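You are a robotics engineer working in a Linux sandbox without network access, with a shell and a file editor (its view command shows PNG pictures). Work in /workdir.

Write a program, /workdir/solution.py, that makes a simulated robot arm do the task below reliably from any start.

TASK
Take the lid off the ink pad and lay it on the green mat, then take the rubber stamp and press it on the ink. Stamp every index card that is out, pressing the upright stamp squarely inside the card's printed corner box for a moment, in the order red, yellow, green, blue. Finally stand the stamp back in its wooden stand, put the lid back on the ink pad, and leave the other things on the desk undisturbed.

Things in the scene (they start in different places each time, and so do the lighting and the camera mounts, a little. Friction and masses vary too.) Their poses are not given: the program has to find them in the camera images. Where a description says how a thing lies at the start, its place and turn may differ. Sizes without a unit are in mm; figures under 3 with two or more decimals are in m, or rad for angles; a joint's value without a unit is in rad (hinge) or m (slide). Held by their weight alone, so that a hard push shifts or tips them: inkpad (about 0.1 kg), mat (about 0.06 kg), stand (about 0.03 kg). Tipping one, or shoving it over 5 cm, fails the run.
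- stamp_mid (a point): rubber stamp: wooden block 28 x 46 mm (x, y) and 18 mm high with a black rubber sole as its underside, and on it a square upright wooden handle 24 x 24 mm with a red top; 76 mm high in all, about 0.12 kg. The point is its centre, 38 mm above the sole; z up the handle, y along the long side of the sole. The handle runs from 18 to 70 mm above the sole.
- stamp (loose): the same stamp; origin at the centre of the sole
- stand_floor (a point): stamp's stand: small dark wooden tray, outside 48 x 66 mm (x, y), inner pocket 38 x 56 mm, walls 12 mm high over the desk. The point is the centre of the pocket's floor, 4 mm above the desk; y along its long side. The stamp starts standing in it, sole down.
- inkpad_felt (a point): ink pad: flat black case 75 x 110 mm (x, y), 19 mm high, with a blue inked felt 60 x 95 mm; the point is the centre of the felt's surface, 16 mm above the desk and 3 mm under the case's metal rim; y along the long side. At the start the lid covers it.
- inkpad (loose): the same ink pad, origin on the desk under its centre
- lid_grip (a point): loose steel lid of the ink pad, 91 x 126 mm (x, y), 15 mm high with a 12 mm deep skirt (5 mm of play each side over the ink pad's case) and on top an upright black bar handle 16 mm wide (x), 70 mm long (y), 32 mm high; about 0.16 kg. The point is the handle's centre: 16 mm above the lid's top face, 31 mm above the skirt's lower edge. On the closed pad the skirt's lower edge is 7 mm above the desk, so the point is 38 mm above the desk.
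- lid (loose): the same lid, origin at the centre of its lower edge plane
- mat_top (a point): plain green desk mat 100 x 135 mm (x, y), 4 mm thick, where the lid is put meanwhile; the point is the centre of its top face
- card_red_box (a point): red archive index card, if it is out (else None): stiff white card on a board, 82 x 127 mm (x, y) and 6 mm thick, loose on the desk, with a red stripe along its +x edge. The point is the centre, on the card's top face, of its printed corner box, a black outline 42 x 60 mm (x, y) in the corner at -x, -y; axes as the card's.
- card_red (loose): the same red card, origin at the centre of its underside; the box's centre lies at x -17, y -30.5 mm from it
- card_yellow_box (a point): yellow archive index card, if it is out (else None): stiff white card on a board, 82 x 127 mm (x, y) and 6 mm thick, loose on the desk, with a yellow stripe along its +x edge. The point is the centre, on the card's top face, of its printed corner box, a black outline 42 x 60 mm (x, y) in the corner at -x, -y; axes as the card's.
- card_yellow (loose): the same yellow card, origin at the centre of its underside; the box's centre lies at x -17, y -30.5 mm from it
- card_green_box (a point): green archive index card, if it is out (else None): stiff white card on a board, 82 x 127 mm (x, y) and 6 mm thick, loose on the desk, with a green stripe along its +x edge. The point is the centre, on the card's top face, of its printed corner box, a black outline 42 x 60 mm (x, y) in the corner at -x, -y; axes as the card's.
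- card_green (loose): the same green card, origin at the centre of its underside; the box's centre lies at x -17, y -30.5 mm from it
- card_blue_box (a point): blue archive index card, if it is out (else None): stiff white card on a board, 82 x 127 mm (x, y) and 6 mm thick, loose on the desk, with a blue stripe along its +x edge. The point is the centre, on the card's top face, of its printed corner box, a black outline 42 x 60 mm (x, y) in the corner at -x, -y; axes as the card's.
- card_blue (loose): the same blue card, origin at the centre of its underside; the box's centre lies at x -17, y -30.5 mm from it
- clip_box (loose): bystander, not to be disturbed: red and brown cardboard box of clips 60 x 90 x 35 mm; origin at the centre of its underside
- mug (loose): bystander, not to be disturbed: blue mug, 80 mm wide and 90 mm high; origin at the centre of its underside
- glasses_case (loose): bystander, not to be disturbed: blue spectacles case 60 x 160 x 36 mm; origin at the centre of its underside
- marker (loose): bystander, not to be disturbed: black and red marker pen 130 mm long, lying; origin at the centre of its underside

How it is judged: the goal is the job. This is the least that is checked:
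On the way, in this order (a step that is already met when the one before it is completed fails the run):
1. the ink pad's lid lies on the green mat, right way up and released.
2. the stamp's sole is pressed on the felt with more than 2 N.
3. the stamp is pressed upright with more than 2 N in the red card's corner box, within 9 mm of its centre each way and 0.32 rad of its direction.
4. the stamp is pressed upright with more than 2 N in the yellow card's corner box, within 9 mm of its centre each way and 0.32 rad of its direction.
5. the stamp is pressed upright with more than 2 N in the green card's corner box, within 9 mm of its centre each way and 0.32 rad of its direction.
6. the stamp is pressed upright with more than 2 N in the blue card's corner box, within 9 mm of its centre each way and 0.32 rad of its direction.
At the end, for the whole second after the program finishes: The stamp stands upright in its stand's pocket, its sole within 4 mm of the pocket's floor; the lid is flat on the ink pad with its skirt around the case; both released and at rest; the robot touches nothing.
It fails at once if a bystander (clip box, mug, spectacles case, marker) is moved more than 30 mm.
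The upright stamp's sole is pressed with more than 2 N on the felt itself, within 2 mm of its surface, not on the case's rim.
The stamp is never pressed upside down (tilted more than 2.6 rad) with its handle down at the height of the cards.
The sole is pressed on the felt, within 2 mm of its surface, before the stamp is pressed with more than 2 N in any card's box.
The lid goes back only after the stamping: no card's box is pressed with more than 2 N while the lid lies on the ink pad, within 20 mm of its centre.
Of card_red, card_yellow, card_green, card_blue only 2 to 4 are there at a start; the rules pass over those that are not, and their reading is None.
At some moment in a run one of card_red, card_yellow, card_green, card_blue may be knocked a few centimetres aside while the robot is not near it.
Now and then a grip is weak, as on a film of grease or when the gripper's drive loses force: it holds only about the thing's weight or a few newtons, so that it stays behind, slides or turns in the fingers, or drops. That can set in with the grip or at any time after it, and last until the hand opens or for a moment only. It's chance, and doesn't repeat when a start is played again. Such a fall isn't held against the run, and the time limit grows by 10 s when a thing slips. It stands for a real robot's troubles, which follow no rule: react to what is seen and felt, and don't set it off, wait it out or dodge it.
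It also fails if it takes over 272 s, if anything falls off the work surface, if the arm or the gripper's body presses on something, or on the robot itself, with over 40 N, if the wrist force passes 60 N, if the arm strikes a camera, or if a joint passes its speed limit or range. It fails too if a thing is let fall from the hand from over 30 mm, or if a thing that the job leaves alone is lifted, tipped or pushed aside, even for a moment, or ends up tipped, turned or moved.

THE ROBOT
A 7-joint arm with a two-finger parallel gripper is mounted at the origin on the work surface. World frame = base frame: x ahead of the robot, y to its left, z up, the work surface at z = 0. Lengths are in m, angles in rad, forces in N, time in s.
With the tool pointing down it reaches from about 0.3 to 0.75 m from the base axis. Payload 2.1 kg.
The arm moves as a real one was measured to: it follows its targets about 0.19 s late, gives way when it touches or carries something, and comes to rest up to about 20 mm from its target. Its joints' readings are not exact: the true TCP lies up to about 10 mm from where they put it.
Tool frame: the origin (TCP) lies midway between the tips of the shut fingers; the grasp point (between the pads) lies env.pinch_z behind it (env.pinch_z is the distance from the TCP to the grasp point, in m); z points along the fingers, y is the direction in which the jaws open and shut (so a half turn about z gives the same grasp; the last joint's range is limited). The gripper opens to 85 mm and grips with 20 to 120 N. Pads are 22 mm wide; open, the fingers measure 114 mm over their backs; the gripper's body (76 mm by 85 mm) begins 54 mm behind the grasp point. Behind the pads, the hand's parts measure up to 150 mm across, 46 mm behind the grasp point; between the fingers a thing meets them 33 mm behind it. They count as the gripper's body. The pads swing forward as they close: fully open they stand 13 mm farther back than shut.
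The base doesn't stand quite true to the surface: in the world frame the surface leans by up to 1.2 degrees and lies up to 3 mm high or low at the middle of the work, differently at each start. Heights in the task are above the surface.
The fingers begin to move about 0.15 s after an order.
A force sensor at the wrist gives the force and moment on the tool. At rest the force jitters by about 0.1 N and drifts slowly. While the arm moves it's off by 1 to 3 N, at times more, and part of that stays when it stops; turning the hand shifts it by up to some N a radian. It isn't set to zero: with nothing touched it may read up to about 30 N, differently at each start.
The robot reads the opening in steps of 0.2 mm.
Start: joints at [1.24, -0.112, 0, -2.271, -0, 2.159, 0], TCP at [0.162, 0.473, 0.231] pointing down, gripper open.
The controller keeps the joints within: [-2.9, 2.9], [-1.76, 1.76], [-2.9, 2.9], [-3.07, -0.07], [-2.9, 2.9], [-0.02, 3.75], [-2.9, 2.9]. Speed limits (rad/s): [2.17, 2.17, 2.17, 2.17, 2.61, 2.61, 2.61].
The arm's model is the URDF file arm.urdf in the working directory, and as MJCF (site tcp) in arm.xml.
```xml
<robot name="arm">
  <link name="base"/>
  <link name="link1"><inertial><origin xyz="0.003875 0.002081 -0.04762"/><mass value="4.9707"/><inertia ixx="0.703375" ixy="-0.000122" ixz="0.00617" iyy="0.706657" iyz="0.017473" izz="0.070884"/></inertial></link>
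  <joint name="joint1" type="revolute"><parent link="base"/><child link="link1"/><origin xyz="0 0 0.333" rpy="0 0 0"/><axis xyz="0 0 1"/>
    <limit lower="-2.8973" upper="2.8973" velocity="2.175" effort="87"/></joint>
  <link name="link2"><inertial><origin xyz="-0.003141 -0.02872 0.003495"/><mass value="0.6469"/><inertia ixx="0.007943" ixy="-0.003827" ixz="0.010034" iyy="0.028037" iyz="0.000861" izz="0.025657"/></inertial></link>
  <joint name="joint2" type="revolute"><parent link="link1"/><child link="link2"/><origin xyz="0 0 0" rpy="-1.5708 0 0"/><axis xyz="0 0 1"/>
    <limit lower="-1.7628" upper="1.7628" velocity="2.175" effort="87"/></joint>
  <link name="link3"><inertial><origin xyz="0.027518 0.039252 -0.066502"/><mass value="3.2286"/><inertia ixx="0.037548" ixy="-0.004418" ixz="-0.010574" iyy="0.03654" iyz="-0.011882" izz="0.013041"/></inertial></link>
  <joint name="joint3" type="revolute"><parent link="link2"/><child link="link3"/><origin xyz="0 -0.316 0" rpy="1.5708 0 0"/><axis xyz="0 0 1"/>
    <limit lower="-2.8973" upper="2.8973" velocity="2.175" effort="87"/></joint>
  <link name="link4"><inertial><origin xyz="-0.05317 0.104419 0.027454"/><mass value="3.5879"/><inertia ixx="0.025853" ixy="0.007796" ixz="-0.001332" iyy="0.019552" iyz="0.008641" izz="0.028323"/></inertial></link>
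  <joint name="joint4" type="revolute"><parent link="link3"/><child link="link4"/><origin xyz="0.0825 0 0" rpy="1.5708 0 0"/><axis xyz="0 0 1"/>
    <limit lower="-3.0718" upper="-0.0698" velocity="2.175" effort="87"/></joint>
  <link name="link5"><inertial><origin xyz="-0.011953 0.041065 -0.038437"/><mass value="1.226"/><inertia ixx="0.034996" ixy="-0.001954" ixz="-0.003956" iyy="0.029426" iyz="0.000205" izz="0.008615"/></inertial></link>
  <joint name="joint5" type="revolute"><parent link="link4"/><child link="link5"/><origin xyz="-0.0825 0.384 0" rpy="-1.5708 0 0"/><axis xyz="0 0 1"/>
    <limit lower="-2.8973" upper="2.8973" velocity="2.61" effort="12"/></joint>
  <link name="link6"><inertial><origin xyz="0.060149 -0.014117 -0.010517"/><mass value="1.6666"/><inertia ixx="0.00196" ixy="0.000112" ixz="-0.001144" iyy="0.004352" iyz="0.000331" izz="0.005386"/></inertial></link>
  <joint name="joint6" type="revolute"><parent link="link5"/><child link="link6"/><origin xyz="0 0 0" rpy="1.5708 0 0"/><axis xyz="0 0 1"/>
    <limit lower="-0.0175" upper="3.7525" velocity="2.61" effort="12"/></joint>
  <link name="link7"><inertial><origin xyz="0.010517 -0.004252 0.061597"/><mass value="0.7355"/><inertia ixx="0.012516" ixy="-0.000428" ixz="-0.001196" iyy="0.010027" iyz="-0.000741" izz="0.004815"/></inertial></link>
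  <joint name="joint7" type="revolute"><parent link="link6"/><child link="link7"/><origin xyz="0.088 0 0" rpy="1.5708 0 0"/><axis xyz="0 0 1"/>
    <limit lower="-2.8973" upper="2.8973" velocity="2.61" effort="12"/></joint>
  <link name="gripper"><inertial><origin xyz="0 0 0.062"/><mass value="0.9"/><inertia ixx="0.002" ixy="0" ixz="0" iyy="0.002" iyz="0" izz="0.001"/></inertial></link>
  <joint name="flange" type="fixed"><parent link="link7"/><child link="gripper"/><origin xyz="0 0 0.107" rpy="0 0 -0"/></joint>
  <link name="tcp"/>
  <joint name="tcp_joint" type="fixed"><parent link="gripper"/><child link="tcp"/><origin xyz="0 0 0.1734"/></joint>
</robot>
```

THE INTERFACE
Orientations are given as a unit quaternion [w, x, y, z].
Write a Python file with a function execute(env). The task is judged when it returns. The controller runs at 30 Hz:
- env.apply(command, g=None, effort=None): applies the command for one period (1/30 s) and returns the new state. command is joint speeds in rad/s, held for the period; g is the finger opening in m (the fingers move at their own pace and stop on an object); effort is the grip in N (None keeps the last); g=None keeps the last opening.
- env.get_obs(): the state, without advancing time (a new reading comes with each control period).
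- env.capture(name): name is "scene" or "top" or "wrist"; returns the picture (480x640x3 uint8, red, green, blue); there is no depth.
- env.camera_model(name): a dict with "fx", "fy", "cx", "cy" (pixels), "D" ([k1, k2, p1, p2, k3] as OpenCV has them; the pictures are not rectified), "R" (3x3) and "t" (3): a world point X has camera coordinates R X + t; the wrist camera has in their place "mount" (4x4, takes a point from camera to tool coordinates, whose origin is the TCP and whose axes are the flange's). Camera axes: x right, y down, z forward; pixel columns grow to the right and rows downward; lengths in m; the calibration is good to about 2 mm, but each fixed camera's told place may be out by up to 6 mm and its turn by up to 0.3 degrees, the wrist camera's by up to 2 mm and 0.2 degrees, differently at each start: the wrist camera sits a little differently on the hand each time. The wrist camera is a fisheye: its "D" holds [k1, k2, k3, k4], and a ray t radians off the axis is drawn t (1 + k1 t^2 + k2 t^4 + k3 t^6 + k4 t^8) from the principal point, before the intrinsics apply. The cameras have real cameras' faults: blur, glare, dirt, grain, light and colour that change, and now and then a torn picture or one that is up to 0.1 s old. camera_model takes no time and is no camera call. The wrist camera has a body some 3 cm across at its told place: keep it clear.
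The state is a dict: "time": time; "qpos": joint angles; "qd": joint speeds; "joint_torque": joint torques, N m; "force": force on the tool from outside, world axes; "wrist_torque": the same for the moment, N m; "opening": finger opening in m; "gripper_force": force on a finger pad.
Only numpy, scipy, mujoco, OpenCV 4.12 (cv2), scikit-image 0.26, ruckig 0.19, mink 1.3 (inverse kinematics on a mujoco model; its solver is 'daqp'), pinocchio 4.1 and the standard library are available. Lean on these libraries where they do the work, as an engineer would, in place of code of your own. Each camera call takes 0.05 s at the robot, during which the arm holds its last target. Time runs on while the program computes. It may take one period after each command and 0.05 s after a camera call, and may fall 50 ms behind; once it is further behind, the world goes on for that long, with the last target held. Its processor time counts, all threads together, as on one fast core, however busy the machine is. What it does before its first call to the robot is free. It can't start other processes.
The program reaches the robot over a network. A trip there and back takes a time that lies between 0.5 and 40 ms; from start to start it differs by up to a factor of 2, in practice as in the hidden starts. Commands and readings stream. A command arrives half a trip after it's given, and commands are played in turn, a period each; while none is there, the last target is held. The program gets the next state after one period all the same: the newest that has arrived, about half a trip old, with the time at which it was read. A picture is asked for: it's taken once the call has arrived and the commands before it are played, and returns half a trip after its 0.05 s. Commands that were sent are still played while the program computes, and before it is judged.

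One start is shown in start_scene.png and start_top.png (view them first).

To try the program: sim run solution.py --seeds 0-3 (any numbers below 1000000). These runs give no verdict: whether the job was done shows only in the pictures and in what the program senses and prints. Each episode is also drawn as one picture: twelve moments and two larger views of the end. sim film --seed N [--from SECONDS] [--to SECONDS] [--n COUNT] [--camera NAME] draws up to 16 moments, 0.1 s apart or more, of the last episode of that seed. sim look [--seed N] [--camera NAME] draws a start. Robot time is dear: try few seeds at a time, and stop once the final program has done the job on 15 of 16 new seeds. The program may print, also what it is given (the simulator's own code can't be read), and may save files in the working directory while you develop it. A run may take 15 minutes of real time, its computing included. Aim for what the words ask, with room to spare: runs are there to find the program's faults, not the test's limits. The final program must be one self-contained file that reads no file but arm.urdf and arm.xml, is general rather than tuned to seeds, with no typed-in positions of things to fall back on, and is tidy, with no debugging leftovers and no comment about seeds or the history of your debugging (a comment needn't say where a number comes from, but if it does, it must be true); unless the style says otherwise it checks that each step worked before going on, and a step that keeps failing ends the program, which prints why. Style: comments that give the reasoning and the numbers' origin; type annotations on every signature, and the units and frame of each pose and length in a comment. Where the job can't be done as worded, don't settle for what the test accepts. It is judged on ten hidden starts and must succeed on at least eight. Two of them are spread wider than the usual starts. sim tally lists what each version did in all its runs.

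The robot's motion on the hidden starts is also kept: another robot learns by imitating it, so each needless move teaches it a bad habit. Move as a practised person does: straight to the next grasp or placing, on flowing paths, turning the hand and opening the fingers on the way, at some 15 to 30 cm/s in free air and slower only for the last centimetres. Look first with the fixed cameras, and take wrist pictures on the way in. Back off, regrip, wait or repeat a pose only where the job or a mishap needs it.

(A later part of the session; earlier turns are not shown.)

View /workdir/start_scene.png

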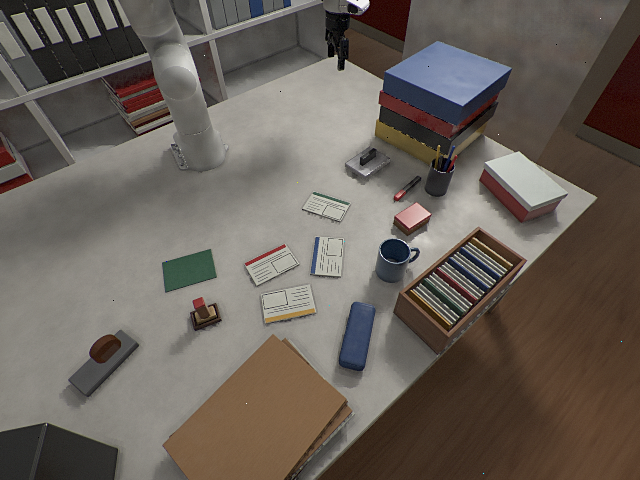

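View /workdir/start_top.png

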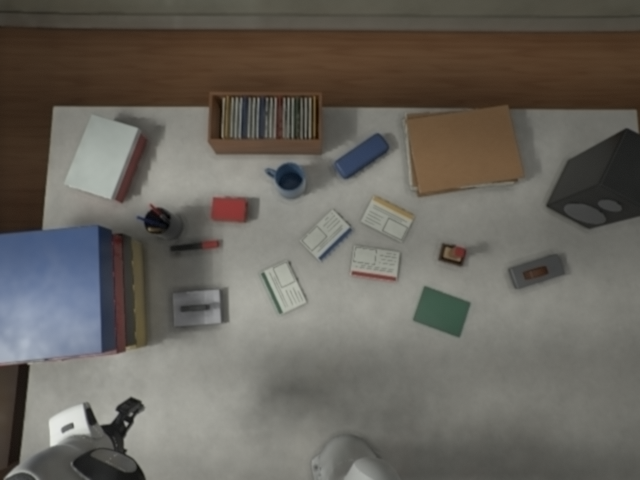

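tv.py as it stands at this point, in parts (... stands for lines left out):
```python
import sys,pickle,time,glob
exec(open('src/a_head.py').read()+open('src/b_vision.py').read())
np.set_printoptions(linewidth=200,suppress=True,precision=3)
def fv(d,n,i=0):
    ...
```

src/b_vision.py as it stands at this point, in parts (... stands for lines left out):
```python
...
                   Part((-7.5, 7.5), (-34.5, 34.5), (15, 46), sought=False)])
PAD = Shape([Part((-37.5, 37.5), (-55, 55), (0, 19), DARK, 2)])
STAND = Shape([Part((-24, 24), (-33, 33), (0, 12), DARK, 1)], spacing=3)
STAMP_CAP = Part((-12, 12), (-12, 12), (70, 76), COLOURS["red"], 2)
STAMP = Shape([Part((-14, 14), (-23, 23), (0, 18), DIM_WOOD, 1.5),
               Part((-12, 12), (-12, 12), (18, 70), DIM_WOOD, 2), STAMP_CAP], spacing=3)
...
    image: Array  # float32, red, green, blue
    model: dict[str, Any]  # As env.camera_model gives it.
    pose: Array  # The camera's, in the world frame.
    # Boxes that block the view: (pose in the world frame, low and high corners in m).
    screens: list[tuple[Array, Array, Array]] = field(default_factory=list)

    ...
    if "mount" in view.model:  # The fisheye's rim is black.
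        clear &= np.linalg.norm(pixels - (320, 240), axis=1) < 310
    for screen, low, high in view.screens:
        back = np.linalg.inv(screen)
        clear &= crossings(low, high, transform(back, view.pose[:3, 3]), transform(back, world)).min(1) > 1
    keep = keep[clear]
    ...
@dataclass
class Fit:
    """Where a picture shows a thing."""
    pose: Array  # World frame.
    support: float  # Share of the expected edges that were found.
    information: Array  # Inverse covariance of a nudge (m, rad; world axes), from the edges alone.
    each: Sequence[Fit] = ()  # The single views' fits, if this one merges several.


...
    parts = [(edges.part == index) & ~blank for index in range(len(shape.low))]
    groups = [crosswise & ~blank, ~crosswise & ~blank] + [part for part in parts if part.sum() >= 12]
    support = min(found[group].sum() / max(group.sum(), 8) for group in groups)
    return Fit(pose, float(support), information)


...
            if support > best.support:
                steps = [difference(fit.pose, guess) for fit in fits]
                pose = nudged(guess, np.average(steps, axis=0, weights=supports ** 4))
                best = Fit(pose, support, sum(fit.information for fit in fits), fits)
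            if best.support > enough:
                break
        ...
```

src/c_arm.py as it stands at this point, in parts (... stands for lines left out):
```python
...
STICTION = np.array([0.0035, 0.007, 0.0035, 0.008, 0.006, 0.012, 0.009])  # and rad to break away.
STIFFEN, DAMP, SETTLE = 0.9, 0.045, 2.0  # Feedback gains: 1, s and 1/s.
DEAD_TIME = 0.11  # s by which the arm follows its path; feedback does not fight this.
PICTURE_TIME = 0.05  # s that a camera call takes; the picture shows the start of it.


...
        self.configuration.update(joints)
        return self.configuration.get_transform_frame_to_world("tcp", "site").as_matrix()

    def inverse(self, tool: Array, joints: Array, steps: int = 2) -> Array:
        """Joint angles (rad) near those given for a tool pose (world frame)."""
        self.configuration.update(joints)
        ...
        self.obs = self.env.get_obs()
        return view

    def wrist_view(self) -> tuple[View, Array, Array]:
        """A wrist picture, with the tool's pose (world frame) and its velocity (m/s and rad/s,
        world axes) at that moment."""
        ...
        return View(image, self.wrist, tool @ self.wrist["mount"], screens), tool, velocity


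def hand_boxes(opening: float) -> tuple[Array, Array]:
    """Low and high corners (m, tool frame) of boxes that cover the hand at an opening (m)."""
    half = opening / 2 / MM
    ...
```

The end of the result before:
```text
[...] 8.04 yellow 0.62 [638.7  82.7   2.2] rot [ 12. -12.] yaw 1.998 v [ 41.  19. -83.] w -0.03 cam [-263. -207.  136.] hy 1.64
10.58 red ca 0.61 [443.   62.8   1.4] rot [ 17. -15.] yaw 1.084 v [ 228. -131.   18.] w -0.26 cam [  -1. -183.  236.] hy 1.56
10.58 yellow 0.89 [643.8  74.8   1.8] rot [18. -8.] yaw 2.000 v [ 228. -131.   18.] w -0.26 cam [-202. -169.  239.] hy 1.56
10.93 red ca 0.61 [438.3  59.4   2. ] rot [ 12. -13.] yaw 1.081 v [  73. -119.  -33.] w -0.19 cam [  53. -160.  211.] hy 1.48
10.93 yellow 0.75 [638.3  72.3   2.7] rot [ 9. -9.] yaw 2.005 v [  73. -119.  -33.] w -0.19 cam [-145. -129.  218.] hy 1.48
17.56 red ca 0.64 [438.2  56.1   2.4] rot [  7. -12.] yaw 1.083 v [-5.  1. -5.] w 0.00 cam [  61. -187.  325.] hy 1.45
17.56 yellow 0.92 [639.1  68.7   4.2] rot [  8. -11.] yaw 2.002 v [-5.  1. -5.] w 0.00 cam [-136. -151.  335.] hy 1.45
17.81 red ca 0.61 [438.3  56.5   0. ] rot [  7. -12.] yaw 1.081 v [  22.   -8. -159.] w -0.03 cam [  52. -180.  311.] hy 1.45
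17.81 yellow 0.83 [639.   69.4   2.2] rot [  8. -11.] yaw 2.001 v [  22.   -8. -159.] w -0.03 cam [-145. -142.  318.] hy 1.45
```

```bash
cd /workdir; cat > x_back.py <<'E'

def _run(self):
    arm=self.arm;card=list(self.cards)[0];c=np.r_[card.pose[:2,3]+(0,.02),.1,np.pi/2,0,0];st=[card.pose]
    def shot(tag):
        v,tool,vel=arm.wrist_view()
        f=fit_shape(card.shape,st[0],v,np.array([.008,.008,.006,.02,.02,.04]));f=fit_shape(card.shape,f.pose,v,np.array([.004,.004,.004,.03,.03,.02]));st[0]=levelled(f.pose)
        print(tag,'%.2f'%f.support,(f.pose[:3,3]*1e3).round(1),'yaw %.4f'%yaw_of(f.pose),(difference(f.pose,st[0])[3:5]*1e3).round(),'v',(vel[:3]*1e3).round(),'tcp',((tool[:3,3]-c[:3])*1e3).round(1))
    def rest(tg,n=12):
        self.move_to(tg)
        for _ in range(n): arm.step(tg)
    rest(c);shot('first')
    for n,d in dict(py=(0,.1,0,0),my=(0,-.1,0,0),py2=(0,.008,0,0),my2=(0,-.008,0,0),px=(.1,0,0,0),mx=(-.08,0,0,0),pz=(0,0,.06,0),mz=(0,0,-.04,0),pw=(0,0,0,.5),mw=(0,0,0,-.5)).items():
        tg=c+np.r_[d,0,0];rest(tg,8)
        if max(np.abs(d))>.03: shot('   at '+n)
        rest(c);shot('from '+n)
    for sg in(1,-1):
        rest(c+np.r_[0,-sg*.12,0,0,0,0],1);tg=c+np.r_[0,sg*.12,0,0,0,0]
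        while sg*(arm.aim[1]-c[1])<.02: arm.step(tg)
        shot('pass %d'%sg)
    rest(c)
Job.run=_run
E
./go.sh 5 x_back.py; cut -c5-140 last.txt
```

```text
 5: ran (31.87 s, 0.64 s of it while the program computed)
aks (forces smoothed over 0.04 s; joint_speed as a share of its limit): {'wrist_N': 3.84, 'joint_speed': 0.37}
inted:
first 0.97 [430.   61.    2.6] yaw 1.0851 [27. -4.] v [ 1. -2.  0.] tcp [-0.6  0.5 -1. ]
   at py 0.92 [434.5  63.    3.8] yaw 1.0805 [21. -5.] v [0. 0. 0.] tcp [ 0.5 99.  -0.5]
from py 1.00 [430.2  60.6   3. ] yaw 1.0858 [24. -4.] v [1. 0. 0.] tcp [ 1.8 -0.1 -1.3]
   at my 0.90 [425.1  59.4   0.1] yaw 1.0904 [24. -2.] v [1. 0. 1.] tcp [   1.9 -100.8   -0.9]
from my 0.94 [430.1  60.9   2.7] yaw 1.0861 [24. -5.] v [4. 1. 3.] tcp [-1.1 -1.6  1.6]
from py2 1.00 [430.2  60.7   3. ] yaw 1.0854 [25. -3.] v [ 0. -0. -0.] tcp [1.6 0.2 1. ]
from my2 0.97 [429.9  60.9   2.6] yaw 1.0863 [25. -5.] v [ 0. -0. -0.] tcp [ 0.2 -1.7 -0.4]
   at px 0.89 [431.5  56.1   1.4] yaw 1.0806 [16. -5.] v [ 3. -2.  2.] tcp [100.3   1.8  -0.3]
from px 0.97 [430.1  60.8   2.5] yaw 1.0855 [26. -4.] v [-0.  1.  0.] tcp [ 2.2 -1.2 -1.6]
   at mx 0.97 [428.6  64.9   3.6] yaw 1.0894 [21.  0.] v [-1.  1. -0.] tcp [-79.2  -1.   -0.8]
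from mx 1.00 [430.1  61.1   2.8] yaw 1.0857 [25. -3.] v [ 0. -2. -0.] tcp [-1.   2.2 -0.5]
   at pz 0.94 [431.3  59.2   4.2] yaw 1.0822 [20. -0.] v [ 1. -2.  0.] tcp [-1.   1.5 57.8]
from pz 1.00 [430.2  60.8   3.1] yaw 1.0856 [23. -4.] v [ 0. -1.  0.] tcp [0.6 0.9 1.3]
   at mz 0.97 [429.3  62.1   1.7] yaw 1.0867 [29. -9.] v [-3. -1. -5.] tcp [ -0.9   0.1 -38.9]
from mz 1.00 [430.2  60.8   2.7] yaw 1.0857 [26. -4.] v [0. 0. 0.] tcp [ 1.7  0.6 -1.5]
   at pw 0.97 [431.1  61.6   2.8] yaw 1.0837 [23. -4.] v [-2. -0. -1.] tcp [ 1.5  0.4 -1.7]
from pw 0.97 [430.1  60.8   2.7] yaw 1.0857 [26. -5.] v [-1. -0.  1.] tcp [ 0.9 -1.  -2.1]
   at mw 0.97 [428.9  60.8   2.6] yaw 1.0867 [25. -2.] v [-1. -0.  1.] tcp [ 0.2 -1.2 -1.9]
from mw 1.00 [430.   60.9   2.7] yaw 1.0857 [26. -4.] v [-0.  2.  1.] tcp [ 0.1 -0.8 -1.1]
pass 1 0.58 [429.7  62.6  -2.6] yaw 1.0960 [10.  3.] v [  1. 278.   8.] tcp [-1.7 -1.8  3. ]
pass -1 0.78 [430.1  59.5   5.3] yaw 1.0737 [20.  2.] v [  -6. -272.   -2.] tcp [-0.3  3.5  0.2]
KEY 1425552
 5 drawn, picture: /workdir/pics/film_44_5.png
n
```

```bash
cd /workdir; python - <<'E'
def rep(a,b):
    global s
    assert a in s,a
    s=s.replace(a,b)
def cut(a,b,new):
    global s
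    i=s.index(a);j=s.index(b,i);s=s[:i]+new+s[j:]
p='src/b_vision.py';s=open(p).read()
rep("(pose in the world frame, low and high corners in m)","(pose in the camera's frame, low and high corners in m)")
rep("back = np.linalg.inv(screen)","back = np.linalg.inv(view.pose @ screen)")
rep("    each: Sequence[Fit]","    evidence: float = 0.0  # How many samples found their edge.\n    each: Sequence[Fit]")
rep("Fit(pose, float(support), information)","Fit(pose, float(support), information, float(found.sum()))")
rep("for fit in fits), fits)","for fit in fits), each=fits)")
rep("STAMP_CAP = Part((-12, 12), (-12, 12), (70, 76), COLOURS[\"red\"], 2)","STAMP_CAP = Part((-12, 12), (-12, 12), (70, 76), COLOURS[\"red\"], 2)")
open(p,'w').write(s)

p='src/c_arm.py';s=open(p).read()
rep('''    def inverse(self''','''    def jacobian(self, joints: Array) -> Array:
        """The TCP's nudge (m, rad; world axes) per rad of each joint, at joint angles (rad)."""
        self.configuration.update(joints)
        jacobian = np.zeros((6, 7))
        mujoco.mj_jacSite(self.model, self.configuration.data, jacobian[:3], jacobian[3:], self.model.site("tcp").id)
        return jacobian

    def inverse(self''')
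cut("    def wrist_view","def hand_boxes",'''    def wrist_picture(self) -> tuple[Array, Array, Array]:
        """A wrist picture, with the joint readings (rad) and speeds (rad/s) at that moment."""
        # The target stands still during the call, so half of the gap is made up beforehand.
        self.step(self.target, ahead=PICTURE_AGE / 2)
        before, image = self.obs, np.float32(self.env.capture("wrist"))
        self.obs = self.env.get_obs()
        speed = (self.obs["qpos"] - before["qpos"]) / max(self.obs["time"] - before["time"], PERIOD)
        return image, self.obs["qpos"] - PICTURE_AGE * speed, speed


''')
cut("PICTURE_TIME = ","\n","PICTURE_AGE = 0.055  # s from a picture to the reading after it; measured by passing over a card.")
open(p,'w').write(s)

p='src/d_job.py';s=open(p).read()
rep("  # World frame as the joint readings now have it, which is what the hand goes by.","  # World frame.")
rep("  # Its pose (world frame) by the readings when the hand was at it.","  # Tool coordinates, by the readings, that are known to suit it.")
cut("# Standard deviations of a pose","# ----------------------------------------------------------------------------------------- job",'''# Standard deviations of a pose: x, y, z in m, then turns about x, y, z in rad.
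SHARED = np.array([0.007, 0.007, 0.003, 0.012, 0.012, 0.005])  # Top camera's error, desk's lean.
APART = np.array([0.0025, 0.0025, 0.0004, 0.002, 0.002, 0.03])  # One thing against the others.
SEATED = np.array([0.001, 0.001, 0.0003, 0.002, 0.002, 0.015])  # Lid on pad, stamp in stand.
LOST = np.array([0.008, 0.008, 0.005, 0.06, 0.06, 0.1])  # Found again by the fixed cameras.
MOUNT = np.array([0.001, 0.001, 0.001, 0.002, 0.002, 0.002])  # The wrist camera on the hand.
JOINT_OFFSETS = np.array([0.01, 0.01, 0.01, 0.01, 0.015, 0.015, 0.025])  # rad, of the readings.


def carried(lever: Array) -> Array:
    """Matrix that takes a body's nudge to that of a point of it which lies lever (m) further on."""
    matrix = np.eye(6)
    matrix[:3, 3:] = np.cross(np.eye(3), lever).T
    return matrix


class DeskMap:
    """A Kalman filter over the things' poses and the errors of the arm and its camera.

    Its state: 7 offsets of the joint readings, the wrist camera's mount, the age of the current
    picture, and a pose for each thing. Because the errors are shared, the sight of a card also
    places the lid or the stamp next to it. That matters in very dark or very bright wrist
    pictures, where those two hardly show and a wide search would settle on their shadows."""
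    AGE = 13

    def __init__(self, things: Sequence[Thing], pairs: Sequence[tuple[Thing, Thing]], arm: Arm) -> None:
        """In each of the pairs, the first thing sits on the second."""
        self.things, self.arm, self.kinematics = list(things), arm, arm.kinematics
        self.offsets, self.age = np.zeros(7), 0.0  # rad to add to the readings; s.
        self.mount = np.array(arm.wrist["mount"])  # The camera's pose in the tool frame.
        self.joints, self.speed = arm.obs["qpos"], np.zeros(7)  # At the current picture.
        self.covariance = np.diag(np.r_[JOINT_OFFSETS, MOUNT, 0.0, np.tile(APART, len(things))] ** 2)
        for upper, lower in ((self.rows(a), self.rows(b)) for a, b in pairs):
            self.covariance[upper, lower] = self.covariance[lower, upper] = np.diag(APART ** 2)
            self.covariance[lower, lower] += np.diag(SEATED ** 2)
        self.loosen(np.mean([thing.pose[:3, 3] for thing in things], 0), SHARED)

    def rows(self, thing: Thing) -> slice:
        """The thing's place in the state."""
        first = self.AGE + 1 + 6 * self.things.index(thing)
        return slice(first, first + 6)

    def loosen(self, centre: Array, spread: Array) -> None:
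        """Allow that all things have moved as one body, by spread (m, rad) about centre (m, world)."""
        lever = np.zeros((len(self.covariance), 6))
        for thing in self.things:
            lever[self.rows(thing)] = carried(thing.pose[:3, 3] - centre)
        self.covariance += (lever * spread ** 2) @ lever.T

    def put(self, thing: Thing, pose: Array, spread: Array) -> None:
        """Give a thing a new pose (world frame), good to spread (m, rad)."""
        rows, thing.pose = self.rows(thing), pose
        self.covariance[rows] = self.covariance[:, rows] = 0
        self.covariance[rows, rows] = np.diag(spread ** 2)

    @property
    def tool(self) -> Array:
        """Where the tool truly is (world frame)."""
        return self.kinematics.forward(self.arm.obs["qpos"] + self.offsets)

    def as_read(self, tool: Array, near_yaw: float) -> Array:
        """The tool coordinates that the readings must show for a true tool pose (world frame).
        This becomes exact as the hand gets there."""
        return coordinates(nudged(tool, -self.kinematics.jacobian(self.arm.plan[-1][1]) @ self.offsets), near_yaw)

    def new_picture(self, joints: Array, speed: Array) -> None:
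        """Prepare for a wrist picture taken at those readings (rad) and speeds (rad/s)."""
        tool = self.kinematics.forward(joints)
        # Offsets will not explain all, so what was learnt in one place fades a little elsewhere.
        fade = 0.004 * norm(tool[:3, 3] - self.kinematics.forward(self.joints)[:3, 3]) + 0.0002
        self.loosen(tool[:3, 3], np.full(6, fade))
        self.joints, self.speed, self.age = joints, speed, 0.0
        self.covariance[self.AGE] = self.covariance[:, self.AGE] = 0
        self.covariance[self.AGE, self.AGE] = 0.025 ** 2  # Mostly fresh, now and then 0.1 s old.

    def camera(self) -> Array:
        """The wrist camera's pose (world frame) at the current picture."""
        return self.kinematics.forward(self.joints + self.offsets - self.age * self.speed) @ self.mount

    def sensitivity(self, thing: Thing) -> Array:
        """How errors of the state shift the thing's apparent pose in the current picture."""
        tool, model = self.kinematics.forward(self.joints), np.zeros((6, len(self.covariance)))
        model[:, :7] = -carried(thing.pose[:3, 3] - tool[:3, 3]) @ self.kinematics.jacobian(self.joints)
        model[:, 7:13] = -carried(thing.pose[:3, 3] - (tool @ self.mount)[:3, 3]) @ np.kron(np.eye(2), tool[:3, :3])
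        model[:, self.AGE] = -model[:, :7] @ self.speed
        model[:, self.rows(thing)] = np.eye(6)
        return model

    def doubt(self, thing: Thing) -> float:
        """Standard deviation (m) of the thing's place, sideways, as against the hand."""
        model = self.sensitivity(thing)[:2]
        model[:, self.AGE] = 0
        return float(np.sqrt(np.linalg.eigvalsh(model @ self.covariance @ model.T).max()))

    def sight(self, thing: Thing, view: View, needed: float) -> float:
        """Seek a thing in the current picture and update the map, if the fit has the support needed.

        Returns how far (m) it was, sideways, from where it was expected; inf if not made out."""
        view, model = replace(view, pose=self.camera()), self.sensitivity(thing)
        expected = model @ self.covariance @ model.T
        spread = np.sqrt(np.diag(expected) + np.array([0.002, 0.002, 0.002, 0.015, 0.015, 0.015]) ** 2)
        fit = fit_shape(thing.shape, thing.pose, view, spread)
        # Range comes from apparent size, which blur and glare bias; shadows bias a solid's outline.
        ray = np.r_[thing.pose[:3, 3] - view.pose[:3, 3], 0, 0, 0]
        noise = 0.006 ** 2 * np.outer(ray, ray) + np.diag([(0.003 * norm(ray)) ** 2] * 3 + [0.008 ** 2] * 2 + [0.004 ** 2])
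        noise = noise * (1 if thing in self.printed else 6) + np.linalg.inv(fit.information + np.diag((10 * spread) ** -2))
        surprise, weight = difference(fit.pose, thing.pose), np.linalg.inv(expected + noise)
        LOG('look', thing, fit, view, view.pose @ np.linalg.inv(self.mount), self.kinematics.jacobian(self.joints) @ self.speed, thing.pose, surprise @ weight @ surprise, spread)
        if fit.support < needed or surprise @ weight @ surprise > 30:
            return np.inf
        gain = self.covariance @ model.T @ weight
        correction = gain @ surprise
        self.covariance -= gain @ model @ self.covariance
        self.covariance = (self.covariance + self.covariance.T) / 2
        self.offsets = self.offsets + correction[:7]
        self.mount, self.age = nudged(self.mount, correction[7:13]), self.age + correction[self.AGE]
        for other in self.things:
            other.pose = nudged(other.pose, correction[self.rows(other)])
        return norm(surprise[:2])


'''.replace("thing in self.printed","thing.shape in CARDS.values()"))
cut("class GripLost","TRIES =",'''class GripLost(Exception):
    """The thing has left the fingers, or never got between them."""


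class StayedBehind(Exception):
    """The grip gave way before the thing had left its place."""


class OutOfSight(Exception):
    """The wrist camera cannot find a card."""


''')
cut("def levelled","class Job",'''def within_reach(xy: Array) -> Array:
    """The nearest point (m, world frame) that the hand reaches with ease."""
    return unit(xy) * np.clip(norm(xy), 0.33, 0.70)


''')
cut("        self.seen_held: Array","        self.slipping",'''        self.taken_at: Array | None = None  # Tool coordinates of the grasp, until the load is away.
''')
rep("*self.cards], self.arm.tool)","*self.cards],\n                           [(self.lid, self.pad), (self.stamp, self.stand)], self.arm)\n        self.seat = {self.lid: self.pad, self.stamp: self.stand}  # Where each belongs.\n        self.unmoved = set(self.seat)")
cut("    def picture(self)","    def refind_card",'''    def picture(self) -> View:
        """A wrist picture with the hand and its load masked out; the load is checked in it."""
        image, joints, speed = self.arm.wrist_picture()
        self.map.new_picture(joints, speed)
        tool = np.linalg.inv(self.map.mount)  # In the camera's frame.
        view = View(image, self.arm.wrist, self.map.camera(), [(tool, *hand_boxes(self.arm.obs["opening"]))])
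        if self.load:
            self.check_hold(replace(view, pose=self.map.mount))
            view.screens.append((tool @ self.held, self.load.shape.low - 0.002, self.load.shape.high + 0.002))
        return view

    def check_hold(self, view: View) -> None:
        """See whether the load has moved in the fingers; the view is placed in the tool frame."""
        # Between flat pads it can only slide along them and swing about the jaws' axis.
        fit = fit_shape(self.load.shape, self.held, view, np.array([0.002, 0.001, 0.002, 0.005, 0.015, 0.005]))
        LOG('held', self.load, fit, replace(view, screens=list(view.screens)), np.eye(4), np.zeros(6), self.held, fit.evidence, np.zeros(6))

    def look(self, thing: Thing) -> bool:
        """Take a wrist picture on the way to a thing; true if its pose is now known well enough."""
        view = self.picture()
        if self.map.doubt(thing) > 0.002 and thing not in self.cards:
            guides = [other for other in self.map.things if other.landmark and other is not thing
                      and len(outline(other.shape, other.pose, view).points) > 35]
            for guide in sorted(guides, key=lambda other: norm(other.pose[:3, 3] - thing.pose[:3, 3]))[:3]:
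                self.map.sight(guide, view, 0.55)
        near = norm(thing.pose[:2, 3] - self.map.tool[:2, 3]) < 0.12
        surprise = self.map.sight(thing, view, 0.5 if thing.landmark else 0.35) if near or thing.landmark else np.inf
        if thing in self.cards:  # A card may have been knocked, so only the sight of it will do.
            if surprise == np.inf and self.refind_card(thing, view):
                surprise = self.map.sight(thing, view, 0.5)
            return surprise < 0.005
        if thing is self.mat:  # The lid hides it from above, but here a few mm do not matter.
            return self.map.doubt(thing) < 0.005
        return self.map.doubt(thing) < 0.0025 and not 0.004 < surprise < np.inf

''')
rep('''        if fit.support > 0.55:
            self.map.put(card, levelled(fit.pose), 2 * APART)
        return fit.support > 0.55
''','''        if fit.support > 0.55:
            self.move_card(card, fit.pose)
        return fit.support > 0.55

    def move_card(self, card: Thing, pose: Array) -> None:
        """Take note that a card has slid over the desk to about that pose (world frame)."""
        slide = np.linalg.inv(card.pose) @ pose
        self.map.put(card, card.pose @ pose_at((*slide[:2, 3], 0), yaw_of(slide)), LOST * (1, 1, 0.4, 0.1, 0.1, 0.5))

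    def on_desk(self, xy: Array, yaw: float = 0.0) -> Array:
        """Pose (world frame) of something standing on the desk at xy (m), turned by yaw (rad)."""
        desk = self.mat.pose
        local = transform(np.linalg.inv(desk), np.r_[xy, desk[2, 3]])
        return desk @ pose_at((*local[:2], 0), yaw - yaw_of(desk))
''')
rep('''            if self.arm.obs["opening"] < self.load.width - 0.006:
                raise GripLost
''','''            if self.arm.obs["opening"] < self.load.width - 0.006:
                raise GripLost if self.taken_at is None else StayedBehind
''')
rep('''                LOG('WEAK', self.arm.obs["gripper_force"])
''','''                LOG('WEAK', self.arm.obs["gripper_force"])
                if self.taken_at is not None:
                    raise StayedBehind
''')
cut("    def clear_height","        radius, below",'''    def clear_height(self, start: Array, end: Array) -> float:
        """Lowest safe TCP height (m, by the readings) between two points (x, y; m, world frame)."""
        desk = max(self.on_desk(start)[2, 3], self.on_desk(end)[2, 3])
''')
rep("        return top + 0.018 + below","        margin = 0.038 if self.load and self.slipping else 0.018  # A sliding load hangs lower.\n        return top + margin + below + self.arm.tool[2, 3] - self.map.tool[2, 3]")
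cut("        if thing and thing.taught is not None:","        while True:",'''        looks = [0.08, 0.012] if thing else []  # Distances to go (m) at which to take a picture.
        if thing and self.map.doubt(thing) > 0.004:
            looks.insert(0, 0.18)
        sure, last_look, extra_looks, leaving, peak = thing is None, -np.inf, 0, True, start[2]
''')
rep("            desk = float(np.median([card.pose[2, 3] for card in self.cards]))\n            target[2] += gate","            target[2] += gate")
rep("target[:2], desk)","target[:2])");rep("- here), desk)","- here))")
cut("                elif check_lift:","            elif (away",'''                else:
                    self.taken_at = None
''')
rep("if distance < away or distance < 0.01]","if distance < away or distance == looks[-1]]")
cut("    def grasp(self","    # -- mishaps",'''    def lower(self, target: Array) -> None:
        """Go down to tool coordinates, or nearly: stop short if something is in the way."""
        arm, zero, blocked = self.arm, np.median(self.arm.forces), 0
        while arm.aim[2] > target[2] + 0.002 or norm(arm.aim[:2] - target[:2]) > 0.002:
            arm.step(target)
            blocked = blocked + 1 if arm.forces[-1] > zero + 8 else 0
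            if blocked >= 2:
                target[2] = arm.aim[2] = arm.tool[2, 3] + 0.001
                arm.vertical.halt(arm.aim[2:3])
                LOG('blocked')

    def grasp(self, thing: Thing, grasp: Array, yaw: float) -> None:
        """Close the fingers on a thing; grasp is the tool's pose in its frame, yaw (rad) about the
        hand's yaw there."""
        arm, taught = self.arm, thing.taught

        def goal() -> Array:
            """The tool coordinates for the grasp."""
            return self.map.as_read(thing.pose @ grasp, yaw) if taught is None else taught.copy()

        arm.opening = thing.width + FINGER_ROOM
        self.approach(thing if taught is None else None, goal, thing.top - (thing.pose @ grasp)[2, 3] + 0.003)
        target = goal()
        self.lower(target)
        arm.opening, deadline = 0.0, arm.obs["time"] + 0.8  # They start late enough for the last mm.
        while arm.obs["gripper_force"] < 0.5 * arm.effort and arm.obs["time"] < deadline:
            arm.step(target)
        LOG('grip', thing, arm.obs, (arm.tool[:3, 3] - target[:3]))
        self.load, self.slipping, self.taken_at = thing, False, coordinates(arm.tool, target[3])
        if abs(arm.obs["opening"] - thing.width) > 0.004:
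            raise GripLost
        # The jaws square the thing up and centre it; along them it stays where it was.
        self.held = np.linalg.inv(grasp)
        self.held[[0, 2], 3] = (np.linalg.inv(self.map.tool) @ thing.pose)[[0, 2], 3]
        self.free_height = arm.aim[2] + 0.022
        if arm.obs["gripper_force"] < 0.5 * arm.effort:
            raise StayedBehind

    def pick(self, thing: Thing) -> None:
        """Take an upright thing by its handle, with its long side along the pads."""
        grasp = pose_at((0, 0, thing.grasp_height - self.pinch), np.pi / 2) @ POINT_DOWN
        spin, yaw = self.handier(lambda spin: thing.pose @ spin @ grasp, 0.0)
        self.grasp(thing, spin @ grasp, yaw)
        if thing in self.unmoved:
            # The readings repeat to a fraction of a mm, so this is the surest way to put it back.
            self.seat[thing].taught = self.taken_at
            if thing is self.lid:
                self.home_yaw = self.taken_at[3]
        if thing is self.stamp:
            thing.shape = STAMP

    def open_fingers(self) -> None:
        """Let go of the load where the hand is."""
        arm, wide = self.arm, self.load.width + 0.005
        self.load, self.taken_at, arm.opening = None, None, self.load.width + FINGER_ROOM
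        target, deadline = arm.aim.copy(), arm.obs["time"] + 1
        while arm.obs["opening"] < wide and arm.obs["time"] < deadline:
            arm.step(target)

    def release(self, trusted: bool) -> None:
        """Let go of the load and note where it is; if the grip is trusted, also how to take it again."""
        arm, thing = self.arm, self.load
        thing.taught = coordinates(arm.tool, arm.aim[3]) if trusted else None
        self.map.put(thing, self.map.tool @ self.held, APART if trusted else 0.5 * LOST)
        self.open_fingers()
        self.free_height = thing.top + arm.tool[2, 3] - self.map.tool[2, 3]

    def bring(self, thing: Thing, seat: Array, rim: float, force: float, dwell: float,
              taught: Array | None = None) -> tuple[float, float]:
        """Carry the load to its seat (a pose in the thing's frame), or to taught tool coordinates,
        and bear down as in sink_onto.

        Returns by how much (m) it came to rest above the seat, and how far (m) to the side."""
        def tool_of(spin: Array) -> Array:
            """The tool pose (world frame) that seats the load."""
            return thing.pose @ seat @ spin @ np.linalg.inv(self.held)

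        spin, yaw = self.handier(tool_of, 1.5 if thing in self.cards else 0.0)

        def goal() -> Array:
            """The same as tool coordinates."""
            return self.map.as_read(tool_of(spin), yaw) if taught is None else taught.copy()

        self.approach(thing if taught is None else None, goal, rim + 0.012)
        self.unmoved.discard(self.load)
        target = goal()
        above = self.sink_onto(target, rim + 0.02 * self.slipping, force, dwell)
        self.free_height = self.arm.aim[2] + rim + 0.005
        return above, norm(self.arm.tool[:2, 3] - target[:2])

''')
rep("        self.map.put(thing, thing.pose, 0.6 * LOST)\n        for _","        self.map.put(thing, thing.pose, LOST * (1, 1, 0.3, 0.1, 0.1, 1))\n        for _")
rep("        self.load, self.arm.opening, thing.taught = None, thing.width + FINGER_ROOM, None\n","        self.load, self.taken_at, self.arm.opening = None, None, thing.width + FINGER_ROOM\n        thing.taught = self.seat[thing].taught = None\n        self.unmoved.discard(thing)\n")
rep("self.seen_held, self.free_height = self.held, 0.12","self.taken_at, self.free_height = None, 0.12")
rep("return coordinates(spot[0] @ np.linalg.inv(self.held), spot[1])","return self.map.as_read(spot[0] @ np.linalg.inv(self.held), spot[1])")
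cut("        self.release()\n        # The readings err","        self.move_to(","        self.release(False)\n")
rep("        desk = float(np.median([card.pose[2, 3] for card in self.cards]))\n        bearing","        bearing")
rep('''                upright = pose_at((*xy, desk))
                back = -(upright @ grasp)[:2, 2]
                upright = pose_at((*xy, desk), bearing + side * slant - np.arctan2(back[1], back[0]))
''','''                upright = self.on_desk(xy, bearing + side * slant - np.arctan2(-grasp[1, 2], -grasp[0, 2]))
''')
rep("                        self.teach_seat(thing)\n","")
rep("except StayedBehind as slide:","except StayedBehind:");rep("self.lower_and_release(slide.args[0])","self.start_over()")
rep("self.map.put(card, levelled(pose), LOST)","self.move_card(card, pose)")
cut("    def lower_and_release","def execute",'''    def start_over(self) -> None:
        """Leave the load where it was taken, ready for a new grip."""
        thing, taken_at = self.load, self.taken_at
        if self.arm.obs["opening"] > thing.width - 0.004:
            self.lower(taken_at.copy())
        self.open_fingers()
        thing.taught, self.free_height = taken_at, -np.inf

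    # -- the task

    def press(self, thing: Thing, seat: Array, rim: float) -> bool:
        """Press the stamp on its seat (a pose in the thing's frame), which has a rim (m) around it."""
        above, aside = self.bring(thing, seat, rim, PRESS, 0.3)
        if self.slipping or abs(above) > 0.007:
            # It has slid in the fingers. A weak grip lasts until the hand opens, and here the
            # stamp can stand by itself.
            self.stand.taught = None
            self.held[2, 3] += np.clip(above, -0.012, 0.03)
            self.release(False)
            return False
        return aside < 0.004

    def put_down(self, thing: Thing, seat: Array, rim: float) -> bool:
        """Leave the load on its seat (a pose in the thing's frame), down inside a rim (m)."""
        above, _ = self.bring(thing, seat, rim, SET_DOWN, 0.06, thing.taught)
        if rim and above > 0.6 * rim:
            self.view_from_aside(thing)
            return False
        self.release(not self.slipping)
        self.mat.landmark = thing is not self.mat and self.mat.landmark
        return True

    def run(self) -> None:
        """Do the task."""
        self.with_load(self.lid, [("lay the lid on the mat", partial(self.put_down, self.mat, LID_ON_MAT, 0.0))])
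        self.with_load(self.stamp, [
            ("ink the stamp", partial(self.press, self.pad, STAMP_ON_FELT, 0.003)),
            *[(f"stamp the {card.name}", partial(self.press, card, STAMP_IN_BOX, 0.0)) for card in self.cards],
            ("stand the stamp in its stand", partial(self.put_down, self.stand, STAMP_IN_STAND, 0.008))])
        self.with_load(self.lid, [("put the lid on the ink pad", partial(self.put_down, self.pad, LID_ON_PAD, 0.012))])
        self.move_to(self.arm.aim + np.r_[0, 0, 0.07, 0, 0, 0])
        self.look(self.lid)
        LOG('calib', self.map.offsets, difference(self.map.mount, self.arm.wrist['mount']), self.mat.pose[:3, 2])


''')
open(p,'w').write(s)
E
./go.sh 1,5; cut -c5-120 last.txt
```

```text
 1: ran (41.95 s, 0.55 s of it while the program computed)
aks (forces smoothed over 0.04 s; joint_speed as a share of its limit): {'wrist_N': 14.87, 'joint_speed': 0.45}
inted:
1.12 look red card 0.65 [28.2, 8.4, 7.4, 8.6, -1.2, -5.8] chi 5 sp 16.9 v 219
1.12 look green card 0.44 [0.1, 5.1, -4.1, -6.8, 4.3, 13.8] chi 2 sp 7.2 v 219
1.54 look red card 0.81 [4.7, -0.9, 0.6, -10.1, 8.9, 28.5] chi 2 sp 11.3 v 258
1.54 look lid 0.61 [-3.8, -6.9, 1.4, -1.8, -4.2, 7.4] chi 2 sp 5.9 v 258
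1.99 look red card 0.50 [1.3, 0.0, -2.2, -2.8, 6.7, 5.0] chi 0 sp 5.9 v 98
1.99 look lid 0.73 [3.3, -2.4, -0.5, -4.3, 11.2, 10.7] chi 1 sp 4.8 v 98
2.24 look lid 0.84 [0.6, -0.4, -4.9, 3.4, 10.3, 8.7] chi 2 sp 3.0 v 16
3.08 grip lid 0.01482 60.25356352329254 [-0.6 -0.2  1.5]
5.76 held lid 0.94 [-0.5, 1.2, 2.1, -0.3, 6.8, -0.6] chi 61 sp 0.0 v 0
5.76 look yellow card 0.25 [-2.8, 4.7, -1.0, -0.8, 1.3, 13.9] chi 0 sp 10.0 v 281
5.76 look green card 0.94 [-4.8, 3.4, -3.5, 1.0, 1.2, 7.6] chi 1 sp 11.0 v 281
5.76 look mat 0.94 [-0.6, -7.4, -0.0, -0.5, -0.7, -1.1] chi 2 sp 6.5 v 281
6.15 held lid 0.83 [2.2, 1.3, 1.8, 0.1, 6.3, -0.7] chi 55 sp 0.0 v 0
6.15 look mat 0.77 [0.5, 0.2, 3.6, -1.4, 0.2, 6.0] chi 0 sp 8.5 v 279
6.50 held lid 0.54 [1.7, 1.9, 1.6, 1.2, -0.3, -0.4] chi 44 sp 0.0 v 0
6.50 look mat 0.00 [0.0, 0.0, 0.0, 0.0, 0.0, 0.0] chi 0 sp 5.4 v 125
7.20 touch 8.141124965620124 [ 1.3 -0.2  3.6]
10.28 look red card 0.69 [1.3, 0.3, -2.5, -0.4, -0.9, 23.5] chi 2 sp 8.0 v 274
10.28 look green card 0.92 [1.6, -1.4, -1.6, 1.9, -1.6, -18.1] chi 1 sp 3.9 v 274
10.28 look yellow card 1.00 [-1.4, 2.6, -0.9, 2.0, -1.1, 3.1] chi 1 sp 3.7 v 274
10.67 look red card 0.86 [0.0, 3.5, -0.8, 4.2, -1.4, 5.8] chi 1 sp 7.4 v 268
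10.67 look green card 1.00 [-0.0, -0.9, -0.6, -1.1, -2.9, -1.7] chi 0 sp 2.7 v 268
10.67 look stamp 0.23 [1.7, -3.1, -1.7, 2.9, -0.3, 20.3] chi 1 sp 3.9 v 268
11.02 look red card 0.70 [0.4, 2.5, 0.8, -1.1, 1.1, 4.5] chi 1 sp 4.3 v 121
11.02 look green card 0.48 [0.4, 0.5, 0.1, -1.3, -1.0, 1.2] chi 0 sp 2.6 v 121
11.02 look stamp 0.49 [1.1, -2.8, 1.0, -10.3, -4.7, 19.9] chi 1 sp 3.9 v 121
11.98 grip stamp 0.023088 58.88805091381073 [ 0.6 -0.5  2.3]
13.14 held stamp 0.50 [-1.3, 1.6, 1.1, 0.4, 1.6, -0.5] chi 46 sp 0.0 v 0
13.14 look red card 0.50 [-5.6, 0.1, -0.2, -0.3, -0.1, 0.3] chi 1 sp 5.2 v 263
13.14 look ink pad 0.70 [0.5, -0.5, 1.4, -0.5, 1.9, -3.0] chi 0 sp 7.2 v 263
13.46 held stamp 0.29 [-1.6, 1.3, 1.0, 0.6, 0.9, -0.3] chi 44 sp 0.0 v 0
13.46 look red card 0.50 [-2.7, -0.9, -0.3, -0.8, -1.6, 3.3] chi 1 sp 2.9 v 139
13.46 look ink pad 0.82 [1.4, -0.9, 0.3, 0.6, 0.9, 2.1] chi 0 sp 4.6 v 139
14.39 touch 9.442408645229005 [ 2.1 -1.1  1.9]
15.78 held stamp 0.43 [-1.3, 1.6, 1.0, 0.4, -1.2, -0.5] chi 46 sp 0.0 v 0
15.78 look red card 0.67 [-0.3, -2.5, 0.8, -3.7, 1.1, 10.7] chi 3 sp 7.2 v 268
16.12 held stamp 0.64 [-1.6, 1.5, 0.4, 0.2, 0.7, -0.5] chi 48 sp 0.0 v 0
16.12 look red card 0.87 [0.5, 1.0, 0.0, -0.4, 0.7, 2.2] chi 1 sp 4.0 v 137
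17.02 touch 8.745368038781226 [-0.3 -1.2  1.9]
17.94 held stamp 0.33 [-1.5, 1.7, 0.6, 0.5, -3.1, -0.6] chi 43 sp 0.0 v 0
17.94 look yellow card 0.83 [0.0, -2.4, 0.9, 0.3, -1.4, 0.3] chi 0 sp 5.6 v 198
18.29 held stamp 0.78 [-1.4, 2.0, 0.4, 0.7, -4.6, -0.7] chi 40 sp 0.0 v 0
18.29 look yellow card 0.89 [0.8, -0.7, 0.6, 1.2, 0.1, 1.5] chi 1 sp 4.2 v 130
18.32 WEAK 12.873241603374481
19.49 touch 8.246504005974796 [ 0.1 -0.5  5.8]
Could not stamp the yellow card at 19.7 s; trying again.
20.32 look yellow card 0.53 [0.6, -0.7, -0.1, -3.7, 0.8, -8.2] chi 1 sp 2.6 v 11
20.32 look stamp 0.91 [2.8, 2.0, -2.6, 27.2, -1.8, -6.5] chi 1 sp 5.5 v 11
20.57 look yellow card 0.50 [0.8, -0.4, 0.3, -1.5, -0.5, -7.7] chi 1 sp 2.6 v 16
20.57 look red card 0.88 [2.5, -0.2, 0.4, -0.6, 2.4, 0.2] chi 2 sp 2.6 v 16
20.57 look stamp 0.84 [0.5, 1.1, -0.4, 17.1, -1.5, 3.1] chi 0 sp 2.8 v 16
21.43 grip stamp 0.023244 58.796013593673706 [ 0.8 -0.9  2.9]
21.95 held stamp 0.73 [-0.6, 0.7, 0.2, 0.1, -1.1, -0.2] chi 26 sp 0.0 v 0
21.95 look yellow card 0.90 [0.7, -0.2, 0.3, -6.3, -0.7, -12.0] chi 2 sp 2.6 v 2
22.20 held stamp 0.40 [-0.9, 1.4, 0.0, 0.4, 0.8, -0.7] chi 36 sp 0.0 v 0
22.20 look yellow card 0.71 [0.4, 0.1, 0.6, -2.7, -0.6, -8.0] chi 1 sp 2.4 v 39
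23.03 touch 8.851799490388533 [ 0.5  0.  -1.3]
23.88 held stamp 0.33 [-0.8, 1.5, 0.2, 0.8, -0.9, -0.6] chi 35 sp 0.0 v 0
23.88 look green card 0.93 [-1.3, -0.0, -0.5, 0.4, 0.8, 8.8] chi 0 sp 5.7 v 174
24.27 held stamp 0.46 [-0.8, 1.6, 0.1, 0.7, -0.6, -0.6] chi 42 sp 0.0 v 0
24.27 look green card 0.75 [0.0, -0.4, -0.3, 0.6, 0.5, 3.0] chi 0 sp 3.8 v 122
25.38 touch 7.341410797971328 [-0.2  0.2 -2.7]
27.09 held stamp 0.77 [-2.9, 1.5, -0.2, -0.3, -5.3, -0.7] chi 57 sp 0.0 v 0
27.09 look red card 0.83 [-0.0, 4.3, -0.7, 5.0, 2.0, -0.9] chi 1 sp 6.6 v 274
27.09 look green card 0.69 [-0.1, -0.7, -0.6, 4.1, -2.6, -4.1] chi 0 sp 2.6 v 274
27.09 look stand 0.00 [0.0, 0.0, 0.0, 0.0, 0.0, 0.0] chi 0 sp 3.0 v 274
27.44 held stamp 0.70 [-1.0, 0.5, 0.2, 0.1, 6.2, 0.0] chi 39 sp 0.0 v 0
27.44 look red card 0.77 [0.9, 2.2, 0.2, -0.1, 1.2, 7.9] chi 0 sp 3.6 v 126
27.44 look green card 0.50 [0.2, 0.3, 0.0, -0.8, -0.0, 1.0] chi 0 sp 2.6 v 126
27.44 look stand 0.76 [-6.0, -4.5, 0.0, 0.8, -1.2, -2.4] chi 6 sp 3.1 v 126
27.69 held stamp 0.64 [-0.9, 0.6, 0.0, 0.2, -1.3, -0.0] chi 28 sp 0.0 v 0
27.69 look stand 0.70 [6.1, -2.0, 1.1, 0.4, 2.5, -1.8] chi 7 sp 2.8 v 12
27.94 held stamp 0.72 [-0.6, 0.9, 1.2, 0.5, 5.9, -0.1] chi 40 sp 0.0 v 0
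27.94 look stand 0.79 [3.9, -0.3, 0.1, -0.1, 1.6, 4.5] chi 3 sp 2.5 v 18
28.61 touch 4.142417790178717 [1.1 0.1 3.8]
33.24 grip lid 0.014664 61.68171286582947 [-0.4  0.1  1.5]
33.61 WEAK 14.753043204545975
The grip on the lid is weak at 33.6 s; gripping anew.
35.08 grip lid 0.014664 61.362926959991455 [ 0.5  0.4 -0.2]
39.54 touch 5.074484056759365 [ 1.  -0.1  1.3]
40.60 look red card 0.50 [-0.7, -0.2, -0.1, -1.0, -1.4, 2.5] chi 0 sp 2.7 v 8
40.60 look lid 0.97 [2.7, -1.1, -2.3, 1.0, 9.8, 1.3] chi 1 sp 4.0 v 8
40.60 calib [  8.6   2.2   3.4  -5.   20.3 -11.7  33.6] [ 0.  -0.2 -0.1 -0.2 -0.1  0.2] [   7.2   -4.4 1000. ]
KEY 926850
 5: ran (35.73 s, 0.31 s of it while the program computed)
aks (forces smoothed over 0.04 s; joint_speed as a share of its limit): {'wrist_N': 14.24, 'joint_speed': 0.64}
inted:
2.93 look blue card 1.00 [5.4, -7.3, 2.0, -0.6, 0.2, 23.3] chi 1 sp 13.2 v 276
2.93 look red card 0.90 [-3.7, -1.1, 0.7, 6.1, -1.8, 17.7] chi 1 sp 5.0 v 276
2.93 look yellow card 0.90 [-2.9, 2.7, -0.5, 2.0, 0.2, 31.4] chi 1 sp 4.5 v 276
3.32 look blue card 1.00 [-0.6, -2.5, -1.9, 1.4, -2.2, 0.3] chi 0 sp 8.0 v 266
3.32 look lid 0.81 [1.7, -5.3, -4.6, -0.5, 2.8, -16.9] chi 3 sp 4.6 v 266
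3.67 look lid 0.88 [0.4, -2.6, -5.1, 3.5, 0.0, -0.4] chi 1 sp 5.4 v 135
3.92 look lid 0.84 [0.6, -0.9, -4.8, 5.9, 0.2, 1.0] chi 1 sp 3.3 v 8
4.85 grip lid 0.014664 61.50498032569885 [-0.4 -0.6  1.3]
7.10 held lid 0.75 [0.7, 0.6, 1.9, 0.4, 4.4, 0.4] chi 47 sp 0.0 v 0
7.10 look red card 0.92 [1.5, 1.9, -2.2, 2.2, 1.3, -1.6] chi 1 sp 7.9 v 275
7.10 look yellow card 0.92 [2.4, -0.6, -0.3, 7.0, -7.3, -1.6] chi 1 sp 3.0 v 275
7.10 look blue card 1.00 [0.0, 2.9, -2.0, 8.4, -7.7, -13.1] chi 6 sp 2.6 v 275
7.10 look mat 0.00 [0.0, 0.0, 0.0, 0.0, 0.0, 0.0] chi 0 sp 4.3 v 275
7.46 held lid 0.67 [0.8, 0.6, 2.3, 0.5, 3.6, 0.3] chi 44 sp 0.0 v 0
7.46 look red card 0.83 [-0.5, 2.6, -2.2, 4.6, -1.2, 17.5] chi 3 sp 7.9 v 272
7.46 look yellow card 0.94 [1.4, -0.0, 1.0, 7.6, -5.4, -0.6] chi 1 sp 2.6 v 272
7.46 look mat 0.00 [0.0, 0.0, 0.0, 0.0, 0.0, 0.0] chi 0 sp 4.2 v 272
7.81 held lid 0.67 [0.8, 0.6, 2.4, 0.6, 2.6, 0.2] chi 45 sp 0.0 v 0
7.81 look red card 1.00 [-0.5, 2.1, 0.5, -1.3, -1.3, 4.4] chi 0 sp 4.9 v 136
7.81 look yellow card 0.92 [0.9, 0.3, 1.5, 0.2, -4.0, 1.7] chi 1 sp 2.6 v 136
7.81 look mat 0.00 [0.0, 0.0, 0.0, 0.0, 0.0, 0.0] chi 0 sp 4.2 v 136
8.51 touch 10.737316143407828 [ 1.7 -0.4  3.8]
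9.89 look red card 0.50 [4.8, -4.2, 2.2, -3.5, -0.5, -4.7] chi 2 sp 5.6 v 266
9.89 look yellow card 0.78 [2.2, -3.4, 2.0, -10.9, 3.2, 11.5] chi 3 sp 5.7 v 266
9.89 look stamp 0.22 [-1.3, 2.4, -0.9, 2.1, 3.3, -2.7] chi 1 sp 4.1 v 266
10.24 look red card 0.50 [2.1, -1.7, 1.7, -5.0, 0.1, -6.6] chi 1 sp 3.4 v 150
10.24 look yellow card 0.74 [-0.0, -1.0, 1.2, -9.0, 3.3, 9.7] chi 2 sp 4.2 v 150
10.24 look stamp 0.58 [-2.3, 1.1, 0.7, 0.1, -0.2, 40.7] chi 1 sp 4.0 v 150
11.18 grip stamp 0.0234 58.3395516872406 [ 0.1 -0.2  1.3]
13.37 held stamp 0.93 [-0.2, 0.6, 0.3, -0.0, 0.0, -0.6] chi 40 sp 0.0 v 0
13.37 look ink pad 0.93 [-1.3, -4.3, 10.0, -2.8, 2.3, -7.3] chi 5 sp 7.8 v 278
13.72 held stamp 0.87 [-0.7, 0.2, -0.0, 0.3, 0.5, -0.2] chi 40 sp 0.0 v 0
13.72 look ink pad 0.81 [1.6, -4.4, -0.3, 1.6, 0.7, -8.4] chi 2 sp 4.7 v 128
13.97 held stamp 0.60 [0.2, 0.3, 0.2, 0.4, 2.9, -0.1] chi 33 sp 0.0 v 0
13.97 look ink pad 0.86 [1.0, -2.5, -0.3, 2.7, 0.5, -2.7] chi 1 sp 3.0 v 7
15.23 touch 8.648123895241444 [ 0.4  1.2 -3.6]
16.72 held stamp 0.93 [-0.4, 0.5, -0.1, 0.0, -1.1, -0.3] chi 42 sp 0.0 v 0
16.72 look red card 0.00 [0.0, 0.0, 0.0, 0.0, 0.0, 0.0] chi 0 sp 6.7 v 276
16.72 refind 0.16852577527364096 [  93.6 -136.1    2.6  -12.7   -5.6 1111. ]
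17.07 held stamp 0.47 [1.9, 0.4, -0.2, 0.2, -0.5, -0.3] chi 28 sp 0.0 v 0
17.07 look red card 0.65 [2.3, 2.3, 0.8, -0.3, 0.1, -7.1] chi 2 sp 4.1 v 136
18.13 touch 9.709218471075616 [ 0.7 -1.5 -2.1]
19.89 held stamp 0.81 [-0.0, 0.6, -0.2, 0.2, 4.1, -0.4] chi 41 sp 0.0 v 0
19.89 look yellow card 0.96 [-3.6, 1.9, -0.9, -0.7, 2.7, 22.8] chi 1 sp 4.8 v 126
20.44 held stamp 0.73 [0.2, 0.8, 0.1, -0.1, 2.7, -0.4] chi 33 sp 0.0 v 0
20.44 look yellow card 0.62 [-0.4, 1.7, -2.3, -3.5, -2.7, 5.6] chi 1 sp 3.6 v 91
21.54 touch 7.597507855759706 [-0.9 -0.3 -1.7]
22.79 held stamp 0.73 [0.3, 1.1, -0.1, 0.3, -1.0, -0.4] chi 35 sp 0.0 v 0
22.79 look blue card 0.58 [-2.0, -2.0, -0.0, -2.0, 3.4, -0.6] chi 0 sp 5.9 v 271
23.11 held stamp 0.93 [0.3, 1.0, -0.1, 0.3, -0.1, -0.5] chi 41 sp 0.0 v 0
23.11 look blue card 0.97 [-1.0, -0.2, -0.8, 0.3, 0.4, 2.8] chi 0 sp 3.9 v 157
24.14 touch 9.323261742951662 [ 0.6 -1.  -1.3]
26.88 touch 6.250179284118299 [ 1.4 -0.2 -0.1]
29.41 grip lid 0.014664 60.95021724700928 [ 1.5 -1.   1.6]
33.38 touch 5.908001756347835 [1.  0.8 1.3]
34.42 look lid 0.86 [0.9, 0.3, -5.9, -0.2, 2.4, -3.2] chi 1 sp 5.0 v 9
34.42 calib [ 1.2 -2.6  5.5 -6.7 10.8 -6.7 35.4] [ 0.9  0.  -0.3 -0.2  0.2  0.3] [ -2.6 -12.7 999.9]
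KEY 1425552
 1 drawn, picture: /workdir/pics/film_46_1.png
 5 drawn, picture: /workdir/pics/film_46_5.png
n
```

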